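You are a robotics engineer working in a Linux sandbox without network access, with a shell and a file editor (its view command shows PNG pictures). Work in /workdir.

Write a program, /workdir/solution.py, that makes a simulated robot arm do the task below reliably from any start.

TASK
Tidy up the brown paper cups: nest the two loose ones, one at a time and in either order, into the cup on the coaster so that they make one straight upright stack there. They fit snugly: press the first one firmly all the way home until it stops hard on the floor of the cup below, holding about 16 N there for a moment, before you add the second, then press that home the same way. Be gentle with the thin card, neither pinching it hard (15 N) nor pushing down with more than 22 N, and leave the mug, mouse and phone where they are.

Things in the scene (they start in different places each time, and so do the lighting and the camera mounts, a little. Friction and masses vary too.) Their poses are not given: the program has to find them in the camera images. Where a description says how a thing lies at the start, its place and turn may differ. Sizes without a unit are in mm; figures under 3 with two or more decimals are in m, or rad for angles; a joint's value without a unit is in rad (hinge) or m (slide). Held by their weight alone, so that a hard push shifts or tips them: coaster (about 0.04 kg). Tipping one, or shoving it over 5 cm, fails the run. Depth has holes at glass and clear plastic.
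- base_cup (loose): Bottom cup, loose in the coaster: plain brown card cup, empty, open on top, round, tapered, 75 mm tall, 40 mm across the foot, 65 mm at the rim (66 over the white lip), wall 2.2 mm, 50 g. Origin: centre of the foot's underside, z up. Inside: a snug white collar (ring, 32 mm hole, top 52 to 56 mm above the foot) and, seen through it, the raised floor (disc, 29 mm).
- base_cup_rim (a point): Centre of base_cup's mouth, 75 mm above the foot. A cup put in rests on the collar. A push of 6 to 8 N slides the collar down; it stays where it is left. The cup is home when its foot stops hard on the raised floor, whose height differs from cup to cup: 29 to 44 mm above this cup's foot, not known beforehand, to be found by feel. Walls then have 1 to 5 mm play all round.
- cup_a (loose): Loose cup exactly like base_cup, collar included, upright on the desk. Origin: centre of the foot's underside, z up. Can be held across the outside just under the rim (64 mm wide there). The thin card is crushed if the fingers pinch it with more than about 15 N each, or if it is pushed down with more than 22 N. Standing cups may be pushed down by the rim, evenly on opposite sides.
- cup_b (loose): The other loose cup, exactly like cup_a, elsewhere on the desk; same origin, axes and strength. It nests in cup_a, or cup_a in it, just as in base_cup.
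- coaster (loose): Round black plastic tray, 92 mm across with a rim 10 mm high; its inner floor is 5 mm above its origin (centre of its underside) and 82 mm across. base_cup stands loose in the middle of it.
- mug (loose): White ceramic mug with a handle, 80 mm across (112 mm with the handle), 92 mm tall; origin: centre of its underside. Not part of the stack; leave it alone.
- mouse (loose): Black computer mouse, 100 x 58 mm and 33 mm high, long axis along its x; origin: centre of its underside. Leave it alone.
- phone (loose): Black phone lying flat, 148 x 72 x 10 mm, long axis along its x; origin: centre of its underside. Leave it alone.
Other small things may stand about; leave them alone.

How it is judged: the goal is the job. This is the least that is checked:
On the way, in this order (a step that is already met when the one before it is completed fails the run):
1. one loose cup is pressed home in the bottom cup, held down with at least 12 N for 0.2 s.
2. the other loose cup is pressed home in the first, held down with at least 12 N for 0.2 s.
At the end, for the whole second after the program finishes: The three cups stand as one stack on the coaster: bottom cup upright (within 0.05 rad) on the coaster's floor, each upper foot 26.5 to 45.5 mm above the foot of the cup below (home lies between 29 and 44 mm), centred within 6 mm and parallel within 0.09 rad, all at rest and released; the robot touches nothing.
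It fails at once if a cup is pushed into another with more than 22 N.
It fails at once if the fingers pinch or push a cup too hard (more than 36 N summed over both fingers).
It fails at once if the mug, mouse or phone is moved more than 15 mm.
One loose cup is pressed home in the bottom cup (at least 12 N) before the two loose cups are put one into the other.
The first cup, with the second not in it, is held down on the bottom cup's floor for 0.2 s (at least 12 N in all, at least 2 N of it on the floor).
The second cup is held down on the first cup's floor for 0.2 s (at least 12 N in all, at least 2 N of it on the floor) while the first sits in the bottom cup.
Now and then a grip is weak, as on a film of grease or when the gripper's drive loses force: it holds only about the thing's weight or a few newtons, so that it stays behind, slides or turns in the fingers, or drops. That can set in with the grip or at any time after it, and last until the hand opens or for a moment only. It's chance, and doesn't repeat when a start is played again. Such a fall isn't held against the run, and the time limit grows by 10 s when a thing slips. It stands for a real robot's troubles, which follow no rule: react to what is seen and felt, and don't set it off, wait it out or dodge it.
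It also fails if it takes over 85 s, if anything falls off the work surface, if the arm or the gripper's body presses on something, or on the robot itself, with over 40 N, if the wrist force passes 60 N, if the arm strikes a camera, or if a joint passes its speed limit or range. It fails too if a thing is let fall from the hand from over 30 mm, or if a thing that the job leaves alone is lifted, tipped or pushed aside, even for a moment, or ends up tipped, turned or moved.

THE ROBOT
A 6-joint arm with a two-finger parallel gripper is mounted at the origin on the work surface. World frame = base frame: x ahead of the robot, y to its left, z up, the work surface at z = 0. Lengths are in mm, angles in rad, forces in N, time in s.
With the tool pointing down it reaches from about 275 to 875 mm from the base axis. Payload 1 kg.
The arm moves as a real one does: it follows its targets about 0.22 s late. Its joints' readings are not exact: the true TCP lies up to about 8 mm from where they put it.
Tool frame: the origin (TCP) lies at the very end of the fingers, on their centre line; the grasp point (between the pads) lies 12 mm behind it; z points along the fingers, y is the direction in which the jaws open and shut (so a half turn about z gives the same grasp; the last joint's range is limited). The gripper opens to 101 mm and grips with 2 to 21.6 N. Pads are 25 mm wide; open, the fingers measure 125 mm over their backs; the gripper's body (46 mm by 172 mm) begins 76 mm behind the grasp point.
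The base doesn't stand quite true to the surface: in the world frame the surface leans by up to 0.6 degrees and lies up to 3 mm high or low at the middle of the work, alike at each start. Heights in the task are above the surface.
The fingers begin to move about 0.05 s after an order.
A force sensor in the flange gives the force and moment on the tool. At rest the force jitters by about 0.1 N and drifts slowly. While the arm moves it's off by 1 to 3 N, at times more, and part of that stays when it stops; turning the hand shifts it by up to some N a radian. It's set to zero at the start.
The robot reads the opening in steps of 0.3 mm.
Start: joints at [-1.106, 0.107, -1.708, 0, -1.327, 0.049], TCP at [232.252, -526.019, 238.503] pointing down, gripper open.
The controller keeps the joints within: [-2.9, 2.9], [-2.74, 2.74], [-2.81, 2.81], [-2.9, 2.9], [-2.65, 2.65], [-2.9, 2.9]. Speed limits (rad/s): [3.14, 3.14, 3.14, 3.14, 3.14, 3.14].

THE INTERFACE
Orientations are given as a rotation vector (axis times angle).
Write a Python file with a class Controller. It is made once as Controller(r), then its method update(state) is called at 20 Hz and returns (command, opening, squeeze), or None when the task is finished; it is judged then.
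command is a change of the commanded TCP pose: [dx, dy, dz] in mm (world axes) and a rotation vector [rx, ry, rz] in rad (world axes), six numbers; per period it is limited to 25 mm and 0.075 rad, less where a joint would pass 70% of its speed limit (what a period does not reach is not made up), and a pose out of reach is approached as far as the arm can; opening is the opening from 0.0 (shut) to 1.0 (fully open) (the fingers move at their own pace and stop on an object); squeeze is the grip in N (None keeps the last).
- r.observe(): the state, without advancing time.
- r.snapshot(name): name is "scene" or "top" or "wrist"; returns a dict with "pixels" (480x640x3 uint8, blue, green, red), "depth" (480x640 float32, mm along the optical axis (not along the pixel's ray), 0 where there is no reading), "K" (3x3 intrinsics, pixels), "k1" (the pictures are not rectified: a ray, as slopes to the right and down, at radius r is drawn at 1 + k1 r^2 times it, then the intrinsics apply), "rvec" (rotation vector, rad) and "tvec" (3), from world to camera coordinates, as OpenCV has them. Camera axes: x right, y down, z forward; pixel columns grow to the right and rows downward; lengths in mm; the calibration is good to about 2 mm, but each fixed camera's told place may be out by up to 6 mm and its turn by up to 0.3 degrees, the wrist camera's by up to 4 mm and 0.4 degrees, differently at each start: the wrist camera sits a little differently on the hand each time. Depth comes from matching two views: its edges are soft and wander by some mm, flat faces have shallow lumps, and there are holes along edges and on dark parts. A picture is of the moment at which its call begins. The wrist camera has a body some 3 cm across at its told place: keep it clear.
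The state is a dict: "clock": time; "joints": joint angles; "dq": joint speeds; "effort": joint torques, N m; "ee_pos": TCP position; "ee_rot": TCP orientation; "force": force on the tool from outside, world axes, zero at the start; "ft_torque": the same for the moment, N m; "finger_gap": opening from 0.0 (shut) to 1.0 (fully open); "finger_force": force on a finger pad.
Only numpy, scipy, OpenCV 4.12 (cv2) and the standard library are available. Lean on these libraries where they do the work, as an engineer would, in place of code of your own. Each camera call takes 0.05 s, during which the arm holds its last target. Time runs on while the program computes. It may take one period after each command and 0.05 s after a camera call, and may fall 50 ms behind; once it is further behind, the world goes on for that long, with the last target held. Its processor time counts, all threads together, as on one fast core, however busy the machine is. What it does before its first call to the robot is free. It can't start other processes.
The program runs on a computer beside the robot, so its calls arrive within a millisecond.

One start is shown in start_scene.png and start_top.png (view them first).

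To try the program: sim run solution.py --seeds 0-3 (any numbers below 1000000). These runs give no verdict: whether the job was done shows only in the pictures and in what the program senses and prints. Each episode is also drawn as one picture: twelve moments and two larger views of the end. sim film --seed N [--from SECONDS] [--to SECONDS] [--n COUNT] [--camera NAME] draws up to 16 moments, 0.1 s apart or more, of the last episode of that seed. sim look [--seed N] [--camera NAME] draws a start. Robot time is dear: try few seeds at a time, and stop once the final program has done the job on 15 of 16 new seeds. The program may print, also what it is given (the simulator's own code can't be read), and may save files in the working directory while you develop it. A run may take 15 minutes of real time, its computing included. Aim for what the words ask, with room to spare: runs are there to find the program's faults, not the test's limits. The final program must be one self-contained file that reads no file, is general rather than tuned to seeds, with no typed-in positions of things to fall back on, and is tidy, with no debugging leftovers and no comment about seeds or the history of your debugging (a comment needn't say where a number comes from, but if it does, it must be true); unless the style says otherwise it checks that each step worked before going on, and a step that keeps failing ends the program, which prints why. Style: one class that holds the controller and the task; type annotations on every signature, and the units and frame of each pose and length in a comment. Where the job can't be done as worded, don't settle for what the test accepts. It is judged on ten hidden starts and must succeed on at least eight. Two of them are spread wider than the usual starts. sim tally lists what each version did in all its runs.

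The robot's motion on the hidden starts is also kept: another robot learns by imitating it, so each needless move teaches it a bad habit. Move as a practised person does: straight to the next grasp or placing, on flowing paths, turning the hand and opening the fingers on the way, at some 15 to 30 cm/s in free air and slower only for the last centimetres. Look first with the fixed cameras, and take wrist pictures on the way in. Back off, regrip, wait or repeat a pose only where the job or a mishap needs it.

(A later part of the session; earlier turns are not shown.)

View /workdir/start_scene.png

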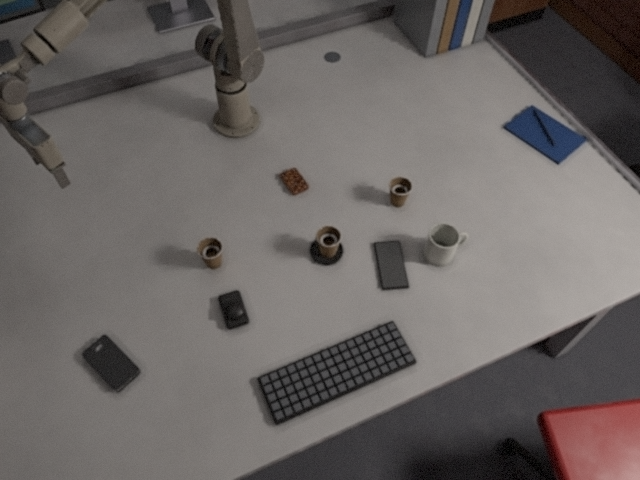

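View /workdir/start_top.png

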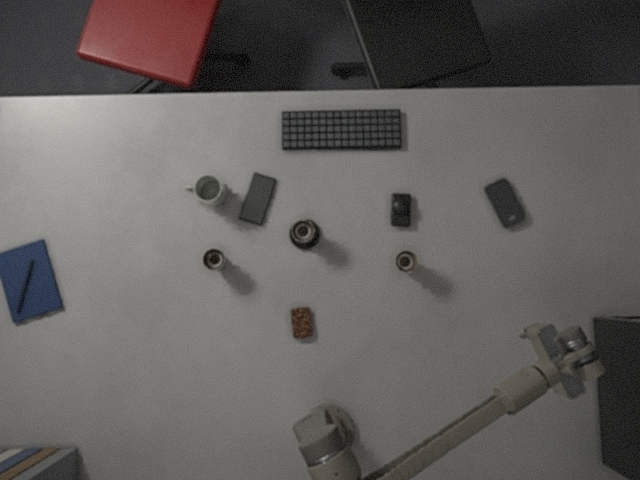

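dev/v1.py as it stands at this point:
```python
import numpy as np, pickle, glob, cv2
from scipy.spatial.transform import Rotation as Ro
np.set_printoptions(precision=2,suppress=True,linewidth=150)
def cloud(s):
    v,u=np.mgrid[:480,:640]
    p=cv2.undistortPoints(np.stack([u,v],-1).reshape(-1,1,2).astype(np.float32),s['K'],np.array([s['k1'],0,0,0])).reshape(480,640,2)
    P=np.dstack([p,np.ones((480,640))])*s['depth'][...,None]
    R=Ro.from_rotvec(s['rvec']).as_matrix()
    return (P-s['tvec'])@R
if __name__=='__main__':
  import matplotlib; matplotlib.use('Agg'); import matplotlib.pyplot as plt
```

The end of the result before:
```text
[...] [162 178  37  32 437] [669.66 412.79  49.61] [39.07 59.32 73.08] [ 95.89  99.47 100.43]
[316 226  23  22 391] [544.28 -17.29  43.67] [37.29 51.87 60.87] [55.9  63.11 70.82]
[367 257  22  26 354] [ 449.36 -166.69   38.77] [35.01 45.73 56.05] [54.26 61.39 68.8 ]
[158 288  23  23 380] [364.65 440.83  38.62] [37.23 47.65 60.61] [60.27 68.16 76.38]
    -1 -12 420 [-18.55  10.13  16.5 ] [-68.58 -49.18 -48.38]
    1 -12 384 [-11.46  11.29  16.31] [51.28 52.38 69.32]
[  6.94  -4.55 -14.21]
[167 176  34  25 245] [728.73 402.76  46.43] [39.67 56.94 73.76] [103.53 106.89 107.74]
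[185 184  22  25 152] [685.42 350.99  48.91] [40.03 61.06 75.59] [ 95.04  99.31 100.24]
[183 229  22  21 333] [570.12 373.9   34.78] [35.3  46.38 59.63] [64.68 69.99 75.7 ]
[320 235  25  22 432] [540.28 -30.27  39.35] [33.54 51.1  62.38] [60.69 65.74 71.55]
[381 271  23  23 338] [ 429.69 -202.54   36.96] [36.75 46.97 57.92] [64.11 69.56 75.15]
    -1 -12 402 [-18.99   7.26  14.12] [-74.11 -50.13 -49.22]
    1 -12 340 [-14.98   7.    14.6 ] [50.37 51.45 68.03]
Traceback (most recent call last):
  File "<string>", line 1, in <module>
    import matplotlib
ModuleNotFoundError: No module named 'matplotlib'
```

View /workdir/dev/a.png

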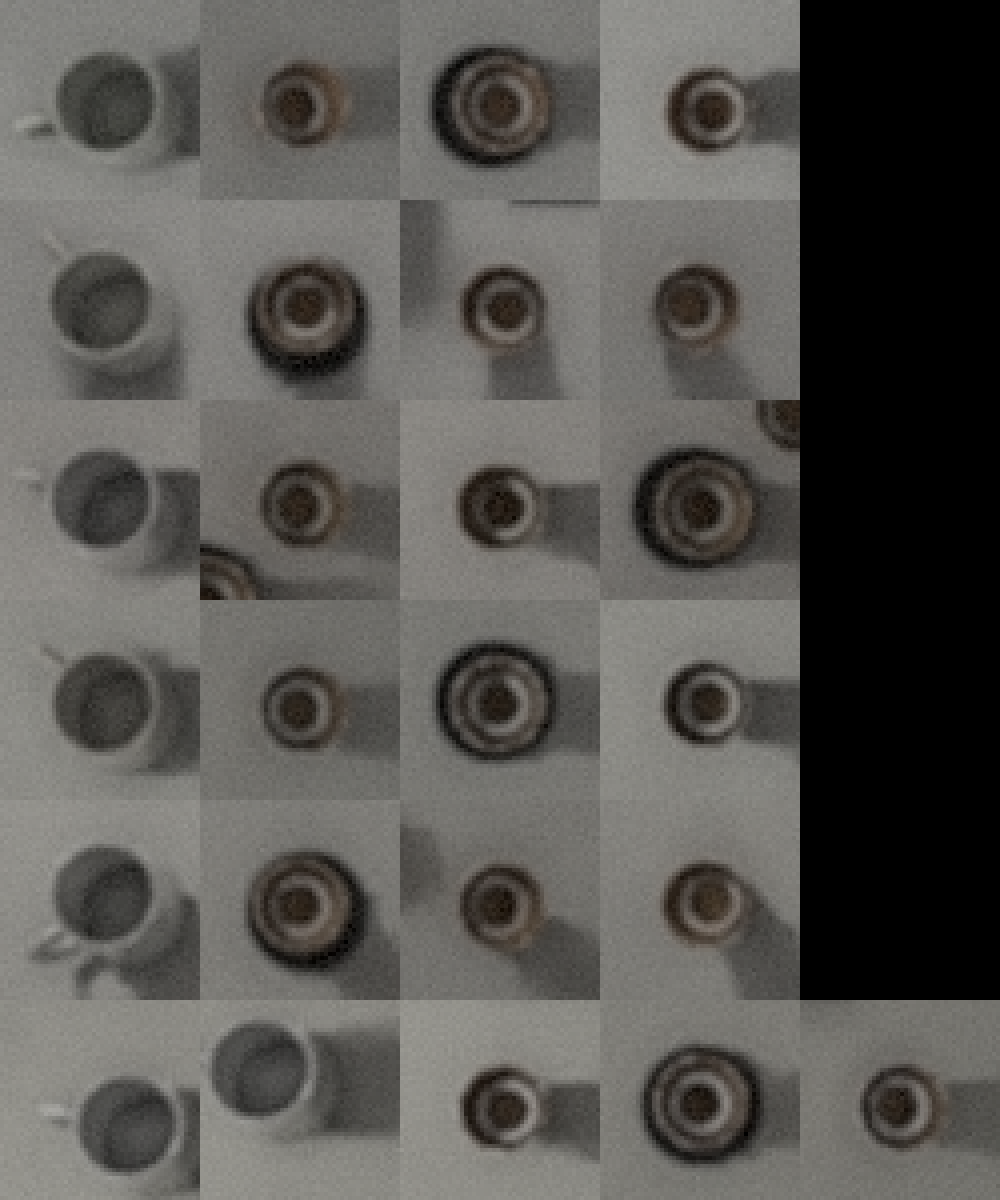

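```bash
cd /workdir; cat > dev/probe1.py <<'E'
import numpy as np, pickle, os, time, cv2
from scipy.spatial.transform import Rotation as Ro
np.set_printoptions(precision=2,suppress=True,linewidth=150)
def cloud(s):
    v,u=np.mgrid[:480,:640]
    p=np.dstack([(u-s['K'][0,2])/s['K'][0,0],(v-s['K'][1,2])/s['K'][0,0]]);q=p
    for _ in range(3): q=p/(1+s['k1']*(q*q).sum(-1,keepdims=True))
    P=np.dstack([q,np.ones((480,640))])*s['depth'][...,None]
    return (P-s['tvec'])@Ro.from_rotvec(s['rvec']).as_matrix()
def down(y): return Ro.from_euler('z',y)*Ro.from_euler('x',np.pi)
class Controller:
    def __init__(s,r):
        s.r=r;s.g=s.run();s.log=[];s.pics=[];s.op=1.;s.sq=12.;s.tag=''
    def update(s,st):
        s.st=st
        try: p,R=next(s.g)
        except StopIteration:
            pickle.dump((s.log,s.pics),open('/workdir/dev/p1.pkl','wb'));return None
        c=np.r_[p-s.p,(R*s.R.inv()).as_rotvec()];s.p,s.R=p.copy(),R
        s.log.append(dict(st,cmd=p.copy(),tag=s.tag))
        return c,s.op,s.sq
    def snap(s,n='wrist'):
        st=s.r.observe();s.pics.append((n,s.tag,st,s.r.snapshot(n)));return s.pics[-1][-1]
    def move(s,p,R,T,ev=0):
        p0,R0=s.p.copy(),s.R;n=int(T*20);rv=(R*R0.inv()).as_rotvec()
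        for i in range(1,n+1):
            a=i/n;a=a*a*(3-2*a)
            if ev and i%ev==0:s.snap()
            yield p0+(np.array(p)-p0)*a,Ro.from_rotvec(rv*a)*R0
    def wait(s,T):
        for i in range(int(T*20)): yield s.p,s.R
    def run(s):
        s.p=s.st['ee_pos'].copy();s.R=Ro.from_rotvec(s.st['ee_rot'])
        t=s.snap('top');W=cloud(t);ok=t['depth']>0
        m=ok&(abs(W[...,2])<25)&(W[...,0]>200)&(W[...,0]<800)&(abs(W[...,1])<500)
        H=W[...,2]-np.median(W[m][:,2])
        n,l,stt,ce=cv2.connectedComponentsWithStats(cv2.morphologyEx(((H>35)&ok).astype(np.uint8),cv2.MORPH_CLOSE,np.ones((3,3))))
        C=[]
        for i in range(1,n):
            k=(l==i)&ok
            if 250<stt[i,4]<600 and stt[i,2]<28: C.append(W[k].mean(0)[:2])
        C.sort(key=lambda c:c[1]);print(C)
        a,b=C[0],C[1];R=down(-0.4)
        s.tag='go';yield from s.move([*a,150],R,1.5,5)
        yield from s.wait(.6);s.tag='above';s.snap()
        yield from s.move([*a,100],R,.6);yield from s.wait(.6);s.snap()
        yield from s.move([*a,57],R,.6);yield from s.wait(.6);s.tag='at';s.snap()
        s.op=0.;s.tag='close';yield from s.wait(1.);s.snap()
        s.tag='lift';yield from s.move([*a,180],R,.9);yield from s.wait(.5);s.snap()
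        s.tag='carry';yield from s.move([*b,180],R,1.6,5);yield from s.wait(.6);s.snap();s.snap('top');s.snap('scene')
        s.tag='down';yield from s.move([*b,128],R,.8);yield from s.wait(.5);s.snap()
        f0=s.st['force'][2];s.tag='press'
        for i in range(200):
            f=s.st['force'][2]-f0
            if f>15 or s.p[2]<75:break
            yield s.p-[0,0,.5 if f<10 else .2],R
        s.tag='hold';yield from s.wait(1.5);s.snap()
        s.op=1.;s.tag='open';yield from s.wait(.8);s.snap()
        s.tag='up';yield from s.move([*b,190],R,.8,5);yield from s.wait(.5);s.snap()
E
sim run dev/probe1.py --seeds 3; cd dev; cat > v3.py <<'E'
from v1 import *
log,pics=pickle.load(open('p1.pkl','rb'))
for i,l in enumerate(log):
    if l['tag'] in('press','close') and i%2==0 or i%3==0 and l['tag'] not in('press','close'):print('%.2f'%l['clock'],l['tag'],l['cmd'],l['ee_pos']-l['cmd'],l['force'],l['ft_torque'],'%.1f %.1f'%(l['finger_gap']*101,l['finger_force']))
ims=[cv2.resize(p[3]['pixels'],(400,300)) for p in pics if p[0]=='wrist']
ims+=[ims[0]*0]*(-len(ims)%5)
cv2.imwrite('a.png',np.vstack([np.hstack(ims[i:i+5]) for i in range(0,len(ims),5)]))
E
python3 v3.py; ls ../pics
```

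View /workdir/dev/a.png

```text
seed 3: ran (23.95 s)
  peaks (forces smoothed over 0.04 s; joint_speed as a share of its limit): {'wrist_N': 15.66, 'joint_speed': 0.2}
  printed:
    [array([ 498.45, -246.58]), array([447.59,  15.13]), array([407.6, 328.1])]
seed 3 drawn, picture: /workdir/pics/film_7_3.png
1 run
0.00 go [ 233.71 -524.64  232.71] [-0.87 -0.91  0.27] [0. 0. 0.] [-0.  0.  0.] 101.0 0.0
0.20 go [ 245.75 -511.99  228.94] [-12.76 -13.58   4.05] [-0.38 -0.81 -0.02] [-0.04  0.01 -0.  ] 101.0 0.0
0.40 go [ 269.48 -487.07  221.53] [-28.11 -30.29  12.6 ] [-0.33 -0.77 -0.49] [-0.02  0.   -0.  ] 101.0 0.0
0.55 go [ 301.71 -453.22  211.46] [-45.73 -48.84  19.51] [ 0.04 -0.59  0.2 ] [-0.02  0.01 -0.  ] 101.0 0.0
0.75 go [ 339.25 -413.79  199.74] [-53.78 -57.61  22.6 ] [-1.47 -0.78 -0.41] [-0.05  0.07 -0.01] 101.0 0.0
0.95 go [ 378.91 -372.13  187.35] [-51.61 -56.32  22.59] [ 0.46  0.79 -0.97] [ 0.07 -0.06 -0.  ] 101.0 0.0
1.10 go [ 417.51 -331.59  175.29] [-60.79 -66.32  25.72] [-0.42  0.02 -0.48] [-0.01  0.01 -0.01] 101.0 0.0
1.30 go [ 451.86 -295.51  164.55] [-51.11 -55.58  23.07] [-1.13  0.21 -0.72] [0.04 0.   0.  ] 101.0 0.0
1.45 go [ 478.78 -267.24  156.15] [-48.22 -52.75  22.46] [-0.21 -0.02 -0.11] [ 0.03  0.   -0.01] 101.0 0.0
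1.65 go [ 495.07 -250.13  151.06] [-32.52 -33.15  15.13] [-2.49 -0.05 -0.46] [-0.01  0.05 -0.01] 101.0 0.0
1.85 go [ 498.45 -246.58  150.  ] [-12.09 -11.21   8.7 ] [-1.17  0.   -0.56] [ 0.05 -0.02 -0.01] 101.0 0.0
2.00 go [ 498.45 -246.58  150.  ] [-4.41 -3.89  6.53] [-1.58  0.17 -0.38] [ 0.02  0.   -0.01] 101.0 0.0
2.15 go [ 498.45 -246.58  150.  ] [-1.9  -1.8   5.97] [-1.99  0.01 -0.64] [ 0.02  0.02 -0.01] 101.0 0.0
2.30 go [ 498.45 -246.58  150.  ] [-1.11 -1.2   5.72] [-2.01  0.17 -0.76] [ 0.01  0.03 -0.01] 101.0 0.0
2.45 above [ 498.45 -246.58  149.02] [-0.84 -0.89  6.62] [-1.83 -0.06 -0.99] [ 0.01  0.03 -0.  ] 101.0 0.0
2.65 above [ 498.45 -246.58  137.04] [-0.39 -0.77 18.35] [-1.94  0.27 -1.02] [ 0.02  0.04 -0.01] 101.0 0.0
2.80 above [ 498.45 -246.58  118.81] [ 1.2  -1.36 32.15] [-1.44 -0.64 -0.17] [ 0.01  0.01 -0.01] 101.0 0.0
2.95 above [ 498.45 -246.58  103.7 ] [-0.14 -0.73 31.96] [-1.81  0.53 -0.92] [ 0.03  0.03 -0.  ] 101.0 0.0
3.10 above [ 498.45 -246.58  100.  ] [-0.86 -0.39 19.4 ] [-2.13 -0.36 -0.47] [ 0.01  0.02 -0.01] 101.0 0.0
3.25 above [ 498.45 -246.58  100.  ] [-1.22 -0.22  9.47] [-1.45  0.15 -1.13] [ 0.02  0.02 -0.01] 101.0 0.0
3.40 above [ 498.45 -246.58  100.  ] [-0.29 -0.64  7.27] [-1.67  0.09 -0.82] [ 0.01  0.02 -0.01] 101.0 0.0
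3.55 above [ 498.45 -246.58  100.  ] [-0.32 -0.62  6.37] [-1.73  0.31  0.09] [ 0.02  0.03 -0.  ] 101.0 0.0
3.70 above [ 498.45 -246.58   99.15] [-0.42 -0.6   6.79] [-2.04  0.19 -0.71] [ 0.01  0.03 -0.01] 101.0 0.0
3.90 above [ 498.45 -246.58   88.85] [-0.35 -0.63 16.59] [-1.69  0.4  -0.08] [ 0.02  0.03 -0.  ] 101.0 0.0
4.05 above [ 498.45 -246.58   73.17] [ 0.12 -0.77 27.36] [-2.06  0.09  0.29] [ 0.01  0.02 -0.  ] 101.0 0.0
4.20 above [ 498.45 -246.58   60.19] [-0.48 -0.49 27.96] [-0.74  0.43 -0.14] [ 0.02  0.02 -0.01] 101.0 0.0
4.35 above [ 498.45 -246.58   57.  ] [-1.02 -0.26 17.3 ] [-1.95 -0.08 -0.91] [ 0.02  0.02 -0.  ] 101.0 0.0
4.50 above [ 498.45 -246.58   57.  ] [-1.21 -0.16  8.84] [-1.91  0.26 -0.48] [ 0.02  0.03 -0.  ] 101.0 0.0
4.65 above [ 498.45 -246.58   57.  ] [-0.31 -0.6   7.  ] [-1.64  0.83 -0.28] [0.02 0.02 0.  ] 101.0 0.0
4.80 above [ 498.45 -246.58   57.  ] [-0.3  -0.6   6.23] [-1.88  0.57 -0.57] [ 0.02  0.02 -0.  ] 101.0 0.0
4.95 close [ 498.45 -246.58   57.  ] [-0.42 -0.53  5.89] [-2.27  0.79 -0.06] [ 0.03  0.02 -0.01] 101.0 0.0
5.10 close [ 498.45 -246.58   57.  ] [-0.5  -0.48  5.7 ] [-1.44  0.55 -0.29] [0.02 0.02 0.  ] 97.9 0.0
5.20 close [ 498.45 -246.58   57.  ] [-0.5  -0.46  5.63] [-1.47  0.5  -0.72] [ 0.02  0.02 -0.01] 85.4 0.0
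5.30 close [ 498.45 -246.58   57.  ] [-0.28 -0.18  5.73] [-1.53  0.84 -0.5 ] [ 0.07 -0.   -0.01] 71.3 0.1
5.40 close [ 498.45 -246.58   57.  ] [-0.42 -0.49  5.75] [-1.5   0.43  0.11] [0.06 0.01 0.  ] 64.1 12.0
5.50 close [ 498.45 -246.58   57.  ] [-0.37 -0.48  5.75] [-1.55  0.4  -0.41] [ 0.05  0.01 -0.01] 64.1 12.0
5.60 close [ 498.45 -246.58   57.  ] [-0.37 -0.5   5.74] [-1.27  0.17 -0.06] [ 0.04  0.01 -0.01] 64.1 12.0
5.70 close [ 498.45 -246.58   57.  ] [-0.35 -0.48  5.75] [-1.28  0.56 -0.18] [ 0.01  0.01 -0.  ] 64.1 12.0
5.80 close [ 498.45 -246.58   57.  ] [-0.33 -0.46  5.78] [-0.9   0.47  0.04] [ 0.01  0.01 -0.01] 64.1 12.0
5.90 close [ 498.45 -246.58   57.  ] [-0.35 -0.46  5.75] [-1.28  0.67  0.33] [ 0.02  0.01 -0.01] 64.1 12.0
6.10 lift [ 498.45 -246.58   61.22] [-0.37 -0.45  1.52] [-1.05  0.4   0.35] [ 0.03  0.01 -0.  ] 64.1 12.0
6.25 lift [ 498.45 -246.58   80.2 ] [ -1.35  -0.11 -17.3 ] [-1.03 -0.29 -0.91] [-0.01 -0.04 -0.  ] 64.1 12.0
6.40 lift [ 498.45 -246.58  108.29] [ -3.94   1.1  -36.9 ] [-1.52  0.85 -2.93] [ 0.02  0.05 -0.01] 64.1 12.0
6.55 lift [ 498.45 -246.58  138.66] [ -0.81  -0.23 -42.87] [-1.81  0.46 -2.27] [ 0.02  0.01 -0.01] 64.1 12.0
6.70 lift [ 498.45 -246.58  164.48] [ -0.33  -0.41 -40.94] [-1.42  0.97 -1.76] [ 0.03  0.02 -0.01] 64.1 12.0
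6.85 lift [ 498.45 -246.58  178.9 ] [  0.13  -0.63 -27.36] [-1.66  0.32 -1.89] [ 0.03  0.03 -0.01] 64.1 12.0
7.00 lift [ 498.45 -246.58  180.  ] [ 0.32 -0.77 -7.18] [-1.19  0.15 -0.57] [ 0.02  0.03 -0.01] 64.1 12.0
7.15 lift [ 498.45 -246.58  180.  ] [-0.39 -0.44  1.43] [-0.84  0.49 -1.92] [ 0.02  0.03 -0.  ] 64.1 12.0
7.30 lift [ 498.45 -246.58  180.  ] [-1.07 -0.13  3.33] [-1.45  0.39 -1.9 ] [ 0.02  0.03 -0.01] 64.1 12.0
7.45 carry [ 498.31 -245.83  180.  ] [-0.72 -0.95  4.48] [-1.75  0.48 -1.6 ] [ 0.02  0.03 -0.01] 64.1 12.0
7.65 carry [ 496.27 -235.33  180.  ] [  1.37 -11.52   5.2 ] [-1.3  -0.19 -1.66] [ 0.    0.02 -0.01] 64.1 12.0
7.85 carry [ 492.22 -214.49  180.  ] [  4.86 -25.59   6.58] [-1.28 -0.62 -0.93] [ 0.    0.01 -0.  ] 64.1 12.0
8.00 carry [ 486.66 -185.88  180.  ] [  7.42 -40.85   5.82] [-1.71 -0.32 -1.28] [-0.01  0.01 -0.01] 64.1 12.0
8.20 carry [ 480.09 -152.1   180.  ] [  9.29 -48.75   6.2 ] [-1.72 -1.2  -1.5 ] [-0.06  0.01 -0.02] 64.1 12.0
8.40 carry [ 473.02 -115.73  180.  ] [  9.38 -47.6    6.29] [-1.85 -0.36 -0.68] [ 0.09  0.03 -0.01] 64.1 12.0
8.55 carry [465.95 -79.35 180.  ] [ 11.37 -57.39   6.49] [-1.12 -0.36 -1.56] [ 0.01  0.03 -0.01] 64.1 12.0
8.75 carry [459.39 -45.57 180.  ] [ 10.13 -49.99   6.88] [-1.43  0.15 -1.55] [ 0.03  0.03 -0.  ] 64.1 12.0
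8.90 carry [453.83 -16.96 180.  ] [ 10.   -49.98   6.82] [-1.41 -0.28 -1.84] [ 0.03  0.04 -0.01] 64.1 12.0
9.10 carry [449.78   3.88 180.  ] [  7.25 -36.77   6.99] [-0.39 -0.23 -1.16] [-0.02  0.01 -0.  ] 64.1 12.0
9.30 carry [447.74  14.38 180.  ] [  3.55 -19.14   6.93] [-1.91  0.93 -0.55] [ 0.09  0.04 -0.  ] 64.1 12.0
9.45 carry [447.59  15.13 180.  ] [ 1.2  -8.28  6.29] [-1.95 -0.13 -0.79] [ 0.06  0.04 -0.01] 64.1 12.0
9.60 carry [447.59  15.13 180.  ] [ 0.03 -3.01  5.81] [-1.83  0.05 -0.99] [ 0.03  0.02 -0.01] 64.1 12.0
9.75 carry [447.59  15.13 180.  ] [-0.43 -1.43  5.51] [-1.   -0.06 -0.78] [ 0.02  0.02 -0.01] 64.1 12.0
9.90 carry [447.59  15.13 180.  ] [-0.5  -0.94  5.47] [-1.47 -0.04 -0.89] [ 0.02  0.02 -0.01] 64.1 12.0
10.20 down [447.59  15.13 177.77] [-0.53 -0.6   7.79] [-1.58 -0.22 -0.9 ] [ 0.02  0.02 -0.01] 64.1 12.0
10.35 down [447.59  15.13 167.94] [-0.44 -0.56 17.1 ] [-1.74 -0.18 -1.1 ] [ 0.02  0.02 -0.01] 64.1 12.0
10.50 down [447.59  15.13 154.  ] [-0.11 -0.49 25.73] [-1.9   0.33  0.31] [ 0.02  0.02 -0.01] 64.1 12.0
10.65 down [447.59  15.13 140.06] [-0.5  -0.47 28.23] [-2.16  0.51 -2.07] [0.03 0.02 0.  ] 64.1 12.0
10.80 down [447.59  15.13 130.23] [-0.67 -0.51 24.68] [-1.76  0.58 -0.8 ] [ 0.03  0.01 -0.01] 64.1 12.0
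10.95 down [447.59  15.13 128.  ] [-0.87 -0.5  15.07] [-1.6   0.76 -1.94] [ 0.03  0.02 -0.01] 64.1 12.0
11.10 down [447.59  15.13 128.  ] [-0.85 -0.42  8.5 ] [-1.19  0.37 -1.1 ] [0.04 0.02 0.  ] 64.1 12.0
11.25 down [447.59  15.13 128.  ] [-0.12 -0.33  6.94] [-1.89  0.67 -1.03] [ 0.05  0.01 -0.  ] 64.1 12.0
11.40 down [447.59  15.13 128.  ] [-0.4  -0.35  6.05] [-1.39  0.63 -1.19] [ 0.05  0.02 -0.01] 64.1 12.0
11.45 press [447.59  15.13 127.5 ] [-0.35 -0.38  6.48] [-1.74  0.98 -1.1 ] [ 0.05  0.02 -0.01] 64.1 12.0
11.60 press [447.59  15.13 126.5 ] [-0.44 -0.39  7.23] [-1.8   0.05 -1.31] [ 0.05  0.03 -0.  ] 64.1 12.0
11.70 press [447.59  15.13 125.5 ] [-0.41 -0.37  7.79] [-1.72  0.2  -1.02] [ 0.04  0.02 -0.01] 64.1 12.0
11.80 press [447.59  15.13 124.5 ] [-0.54 -0.4   7.92] [-1.81  0.55 -1.18] [ 0.05  0.02 -0.  ] 64.1 12.0
11.90 press [447.59  15.13 123.5 ] [-0.57 -0.45  8.  ] [-1.46  0.34 -1.25] [0.05 0.02 0.  ] 64.1 12.0
12.00 press [447.59  15.13 122.5 ] [-0.59 -0.45  8.07] [-1.07  0.75 -0.86] [ 0.05  0.02 -0.  ] 64.1 12.0
12.10 press [447.59  15.13 121.5 ] [-0.6  -0.42  8.06] [-1.72  0.22 -0.62] [ 0.05  0.01 -0.  ] 64.1 12.0
12.20 press [447.59  15.13 120.5 ] [-0.63 -0.46  8.05] [-1.87  0.48 -1.05] [ 0.05  0.02 -0.  ] 64.1 12.0
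12.30 press [447.59  15.13 119.5 ] [-0.63 -0.44  8.06] [-1.61  0.42 -0.88] [ 0.05  0.01 -0.  ] 64.1 12.0
12.40 press [447.59  15.13 118.5 ] [-0.58 -0.41  8.11] [-1.44  0.13 -0.27] [0.05 0.01 0.  ] 64.1 12.0
12.50 press [447.59  15.13 117.5 ] [-0.58 -0.43  8.09] [-1.63  0.47 -0.72] [ 0.05  0.02 -0.  ] 64.1 12.0
12.60 press [447.59  15.13 116.5 ] [-0.58 -0.45  8.12] [-1.38  0.7  -0.64] [ 0.06  0.01 -0.  ] 64.1 12.0
12.70 press [447.59  15.13 115.5 ] [-0.54 -0.46  8.14] [-1.98  0.29 -0.99] [ 0.04  0.01 -0.  ] 64.1 12.0
12.80 press [447.59  15.13 114.5 ] [-0.53 -0.46  8.15] [-1.71  0.5  -0.71] [ 0.05  0.02 -0.  ] 64.1 12.0
12.90 press [447.59  15.13 113.5 ] [-0.55 -0.43  8.13] [-1.54  0.94 -1.17] [ 0.06  0.02 -0.01] 64.1 12.0
13.00 press [447.59  15.13 112.5 ] [-0.59 -0.44  8.09] [-1.47  0.56 -1.26] [ 0.06  0.02 -0.  ] 64.1 12.0
13.10 press [447.59  15.13 111.5 ] [-0.53 -0.43  8.18] [-1.72  0.65 -0.4 ] [ 0.08  0.02 -0.  ] 64.1 12.0
13.20 press [447.59  15.13 110.5 ] [ 0.2  -0.4   8.94] [-1.52  0.7   0.74] [ 0.09  0.   -0.  ] 64.1 12.0
13.30 press [447.59  15.13 109.5 ] [ 0.83 -0.32  9.74] [-1.78  0.83  2.  ] [ 0.1   0.04 -0.01] 64.1 12.0
13.40 press [447.59  15.13 108.5 ] [ 1.47 -0.35 10.59] [-1.71  0.83  4.01] [ 0.09  0.05 -0.01] 64.1 12.0
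13.50 press [447.59  15.13 107.5 ] [ 2.17 -0.39 11.5 ] [-1.86  0.99  6.15] [ 0.07  0.09 -0.01] 64.1 12.0
13.60 press [447.59  15.13 106.5 ] [ 2.8  -0.5  12.44] [-2.19  0.84  7.17] [ 0.03  0.14 -0.02] 64.1 12.0
13.70 press [447.59  15.13 105.5 ] [ 3.21 -0.67 13.01] [-2.08  0.74  8.4 ] [-0.02  0.15 -0.02] 64.1 12.0
13.80 press [447.59  15.13 105.1 ] [ 3.37 -0.79 12.73] [-3.02  0.37  9.16] [-0.08  0.19 -0.03] 64.1 12.0
13.90 press [447.59  15.13 104.7 ] [ 3.61 -0.8  12.46] [-2.82  0.54  8.92] [-0.1   0.19 -0.02] 64.1 12.0
14.00 press [447.59  15.13 104.3 ] [ 3.57 -0.83 12.19] [-2.8   0.67  9.52] [-0.09  0.18 -0.02] 64.1 12.0
14.10 press [447.59  15.13 103.9 ] [ 3.74 -0.81 12.21] [-2.81  0.91  9.39] [-0.08  0.18 -0.02] 64.1 12.0
14.20 press [447.59  15.13 103.2 ] [ 3.83 -0.77 12.5 ] [-2.33  0.99  8.82] [-0.07  0.17 -0.03] 64.1 12.0
14.30 press [447.59  15.13 102.8 ] [ 3.83 -0.86 12.49] [-2.34  0.25  9.19] [-0.1   0.18 -0.03] 64.1 12.0
14.40 press [447.59  15.13 102.4 ] [ 3.89 -0.79 12.42] [-2.24 -0.04  9.03] [-0.08  0.18 -0.03] 64.1 12.0
14.50 press [447.59  15.13 101.7 ] [ 4.1  -0.63 12.68] [-2.17  0.81  8.68] [-0.01  0.14 -0.01] 64.1 12.0
14.60 press [447.59  15.13 101.3 ] [ 3.95 -0.69 12.47] [-3.05  0.59  9.02] [-0.02  0.16 -0.03] 64.1 12.0
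14.70 press [447.59  15.13 100.9 ] [ 4.08 -0.68 12.48] [-2.99  1.05  9.24] [-0.    0.16 -0.02] 64.1 12.0
14.80 press [447.59  15.13 100.2 ] [ 4.15 -0.6  12.71] [-2.54  0.59  9.23] [-0.01  0.16 -0.02] 64.1 12.0
14.90 press [447.59  15.13  99.8 ] [ 4.31 -0.63 12.71] [-2.89  0.48  9.05] [-0.    0.15 -0.03] 64.1 12.0
15.00 press [447.59  15.13  99.4 ] [ 4.35 -0.64 12.68] [-2.79  0.54  9.24] [-0.02  0.16 -0.02] 64.1 12.0
15.10 press [447.59  15.13  99.  ] [ 4.25 -0.38 12.31] [-2.46  0.4   9.28] [ 0.07  0.12 -0.02] 64.1 12.0
15.20 press [447.59  15.13  98.6 ] [ 4.39 -0.43 12.41] [-1.92  0.44  9.42] [ 0.07  0.12 -0.03] 64.1 12.0
15.30 press [447.59  15.13  98.2 ] [ 4.41 -0.47 12.42] [-2.13  0.76  9.7 ] [ 0.06  0.12 -0.02] 64.1 12.0
15.40 press [447.59  15.13  97.8 ] [ 4.49 -0.43 12.48] [-2.22  0.77  9.53] [ 0.07  0.12 -0.02] 64.1 12.0
15.50 press [447.59  15.13  97.4 ] [ 4.63 -0.41 12.61] [-1.71  1.18  9.42] [ 0.09  0.12 -0.02] 64.1 12.0
15.60 press [447.59  15.13  97.  ] [ 4.56 -0.38 12.51] [-2.04  1.48  9.21] [ 0.09  0.11 -0.02] 64.1 12.0
15.70 press [447.59  15.13  96.6 ] [ 4.73 -0.35 12.66] [-1.28  1.    9.69] [ 0.09  0.1  -0.02] 64.1 12.0
15.80 press [447.59  15.13  96.2 ] [ 4.71 -0.29 12.61] [-1.48  0.73  9.85] [ 0.1   0.1  -0.02] 64.1 12.0
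15.90 press [447.59  15.13  95.8 ] [ 4.79 -0.31 12.69] [-2.35  0.92  9.86] [ 0.1   0.1  -0.02] 64.1 12.0
16.00 press [447.59  15.13  95.4 ] [ 4.81 -0.29 12.71] [-1.51  0.68 10.03] [ 0.11  0.09 -0.02] 64.1 12.0
16.10 press [447.59  15.13  95.  ] [ 4.96 -0.3  12.79] [-1.54  1.07  9.5 ] [ 0.13  0.09 -0.02] 64.1 12.0
16.20 press [447.59  15.13  94.6 ] [ 4.89 -0.33 12.72] [-2.03  0.8   9.96] [ 0.12  0.09 -0.02] 64.1 12.0
16.30 press [447.59  15.13  94.2 ] [ 5.02 -0.25 12.87] [-1.75  0.95 10.42] [ 0.14  0.09 -0.03] 64.1 12.0
16.40 press [447.59  15.13  93.8 ] [ 5.08 -0.27 12.93] [-2.35  0.59 10.27] [ 0.11  0.1  -0.03] 64.1 12.0
16.50 press [447.59  15.13  93.4 ] [ 5.06 -0.17 12.85] [-2.22  1.19 10.07] [ 0.17  0.09 -0.03] 64.1 12.0
16.60 press [447.59  15.13  93.  ] [ 5.14 -0.17 12.9 ] [-2.57  1.67  9.46] [ 0.17  0.08 -0.03] 64.1 12.0
16.70 press [447.59  15.13  92.6 ] [ 5.25 -0.19 13.01] [-2.26  1.22 10.21] [ 0.17  0.09 -0.03] 64.1 12.0
16.80 press [447.59  15.13  92.2 ] [ 5.34 -0.18 13.09] [-2.15  1.2   9.19] [ 0.18  0.09 -0.03] 64.1 12.0
16.90 press [447.59  15.13  91.8 ] [ 5.3  -0.1  13.01] [-2.16  1.43  9.86] [ 0.2   0.08 -0.03] 64.1 12.0
17.00 press [447.59  15.13  91.4 ] [ 5.42 -0.11 13.15] [-2.28  1.65 10.39] [ 0.19  0.08 -0.03] 64.1 12.0
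17.10 press [447.59  15.13  91.  ] [ 5.5  -0.11 13.18] [-1.94  1.54 10.29] [ 0.19  0.08 -0.03] 64.1 12.0
17.20 press [447.59  15.13  90.6 ] [ 5.57  0.   13.17] [-1.56  2.34 10.43] [ 0.23  0.05 -0.02] 64.1 12.0
17.30 press [447.59  15.13  90.2 ] [ 5.6  -0.05 13.2 ] [-1.68  1.59 10.45] [ 0.22  0.06 -0.03] 64.1 12.0
17.40 press [447.59  15.13  89.8 ] [ 5.65 -0.05 13.29] [-2.5   1.87 10.12] [ 0.23  0.06 -0.02] 64.1 12.0
17.50 press [447.59  15.13  89.4 ] [ 5.78 -0.06 13.4 ] [-2.06  1.77 10.53] [ 0.22  0.07 -0.03] 64.1 12.0
17.60 press [447.59  15.13  89.  ] [ 5.86  0.02 13.41] [-1.56  1.9  10.43] [ 0.25  0.05 -0.02] 64.1 12.0
17.70 press [447.59  15.13  88.6 ] [ 5.85  0.03 13.41] [-1.49  1.89 10.36] [ 0.24  0.05 -0.02] 64.1 12.0
17.80 press [447.59  15.13  88.2 ] [ 5.96  0.03 13.51] [-1.86  1.85 10.98] [ 0.24  0.05 -0.03] 64.1 12.0
17.90 press [447.59  15.13  87.8 ] [ 6.09  0.03 13.67] [-1.77  1.4  10.82] [ 0.22  0.06 -0.02] 64.1 12.0
18.00 press [447.59  15.13  87.4 ] [ 6.14  0.04 13.73] [-1.59  1.77 11.04] [ 0.23  0.07 -0.03] 64.1 12.0
18.10 press [447.59  15.13  87.  ] [ 6.39 -0.03 14.08] [-2.2   1.4  11.55] [ 0.19  0.07 -0.03] 64.1 12.0
18.20 press [447.59  15.13  86.6 ] [ 6.64  0.11 14.33] [-1.73  1.41 12.27] [ 0.22  0.09 -0.03] 64.1 12.0
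18.30 press [447.59  15.13  86.2 ] [ 6.91  0.04 14.67] [-1.44  1.65 12.2 ] [ 0.2   0.09 -0.03] 64.1 12.0
18.40 press [447.59  15.13  85.8 ] [ 7.2  -0.01 15.04] [-1.87  0.97 12.92] [ 0.19  0.1  -0.03] 64.1 12.0
18.50 press [447.59  15.13  85.4 ] [ 7.44 -0.04 15.4 ] [-1.92  0.96 13.27] [ 0.16  0.12 -0.05] 64.1 12.0
18.60 press [447.59  15.13  85.  ] [ 7.7  -0.04 15.71] [-2.09  1.17 13.64] [ 0.14  0.13 -0.04] 64.1 12.0
18.70 press [447.59  15.13  84.6 ] [ 8.02 -0.09 16.07] [-2.51  1.61 13.69] [ 0.13  0.14 -0.04] 64.1 12.0
18.80 hold [447.59  15.13  84.6 ] [ 8.27 -0.07 15.97] [-2.38  1.48 14.57] [ 0.13  0.13 -0.04] 64.1 12.0
18.95 hold [447.59  15.13  84.6 ] [ 8.56 -0.1  15.92] [-2.62  1.33 14.8 ] [ 0.1   0.16 -0.04] 64.1 12.0
19.10 hold [447.59  15.13  84.6 ] [ 8.7  -0.15 15.93] [-2.21  1.12 15.14] [ 0.1   0.15 -0.05] 64.1 12.0
19.25 hold [447.59  15.13  84.6 ] [ 8.74 -0.16 15.94] [-2.3   1.14 15.22] [ 0.09  0.17 -0.04] 64.1 12.0
19.40 hold [447.59  15.13  84.6 ] [ 8.76 -0.14 15.96] [-2.47  0.94 14.98] [ 0.09  0.16 -0.05] 64.1 12.0
19.55 hold [447.59  15.13  84.6 ] [ 8.74 -0.16 15.95] [-2.37  1.08 15.1 ] [ 0.09  0.16 -0.04] 64.1 12.0
19.70 hold [447.59  15.13  84.6 ] [ 8.75 -0.15 15.94] [-2.23  1.16 15.36] [ 0.09  0.16 -0.05] 64.1 12.0
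19.85 hold [447.59  15.13  84.6 ] [ 8.75 -0.14 15.95] [-2.42  0.78 15.25] [ 0.09  0.16 -0.05] 64.1 12.0
20.00 hold [447.59  15.13  84.6 ] [ 8.73 -0.14 15.91] [-2.83  1.45 15.8 ] [ 0.09  0.15 -0.04] 64.1 12.0
20.15 hold [447.59  15.13  84.6 ] [ 8.72 -0.14 15.92] [-2.78  0.94 15.22] [ 0.08  0.16 -0.04] 64.1 12.0
20.35 open [447.59  15.13  84.6 ] [ 8.77 -0.12 15.96] [-2.99  1.33 15.2 ] [ 0.09  0.16 -0.04] 64.1 12.0
20.50 open [447.59  15.13  84.6 ] [-5.86 -0.99  1.46] [-3.43  0.21 -1.93] [ 0.02  0.2  -0.01] 79.5 0.0
20.65 open [447.59  15.13  84.6 ] [-2.45 -0.64  3.41] [-1.57  0.6  -0.31] [ 0.04  0.01 -0.01] 98.5 0.0
20.80 open [447.59  15.13  84.6 ] [-2.47 -0.66  3.27] [-1.2   0.74 -0.64] [ 0.05 -0.01 -0.  ] 101.0 0.0
20.95 open [447.59  15.13  84.6 ] [-3.84 -0.82  2.25] [-1.32  0.39 -0.91] [ 0.02  0.04 -0.  ] 101.0 0.0
21.10 up [447.59  15.13  85.78] [-3.27 -0.89  1.51] [-1.91  0.22 -0.49] [ 0.02  0.02 -0.  ] 101.0 0.0
21.30 up [447.59  15.13 101.07] [ -3.31  -0.8  -13.41] [-1.19  0.2  -0.53] [ 0.02 -0.   -0.  ] 101.0 0.0
21.50 up [447.59  15.13 127.47] [ -1.49  -0.7  -27.69] [-0.73  0.68 -0.84] [ 0.03 -0.02  0.  ] 101.0 0.0
21.65 up [447.59  15.13 156.65] [ -1.85  -0.54 -39.91] [-1.7   0.25 -1.84] [ 0.03  0.03 -0.01] 101.0 0.0
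21.85 up [447.59  15.13 180.27] [ -0.22  -0.47 -32.9 ] [-0.32  0.29 -1.08] [0.03 0.02 0.  ] 101.0 0.0
22.05 up [447.59  15.13 190.  ] [  0.23  -0.34 -13.45] [-1.11  0.75 -1.14] [ 0.04  0.02 -0.  ] 101.0 0.0
22.20 up [447.59  15.13 190.  ] [-0.45 -0.36 -1.59] [-1.83  0.85 -0.69] [ 0.02  0.04 -0.01] 101.0 0.0
22.35 up [447.59  15.13 190.  ] [-0.77 -0.43  3.  ] [-1.85  0.57 -0.32] [ 0.02  0.02 -0.  ] 101.0 0.0
22.50 up [447.59  15.13 190.  ] [-0.99 -0.45  4.26] [-1.46  0.3  -1.09] [ 0.03  0.02 -0.  ] 101.0 0.0
film_7_3.png
```

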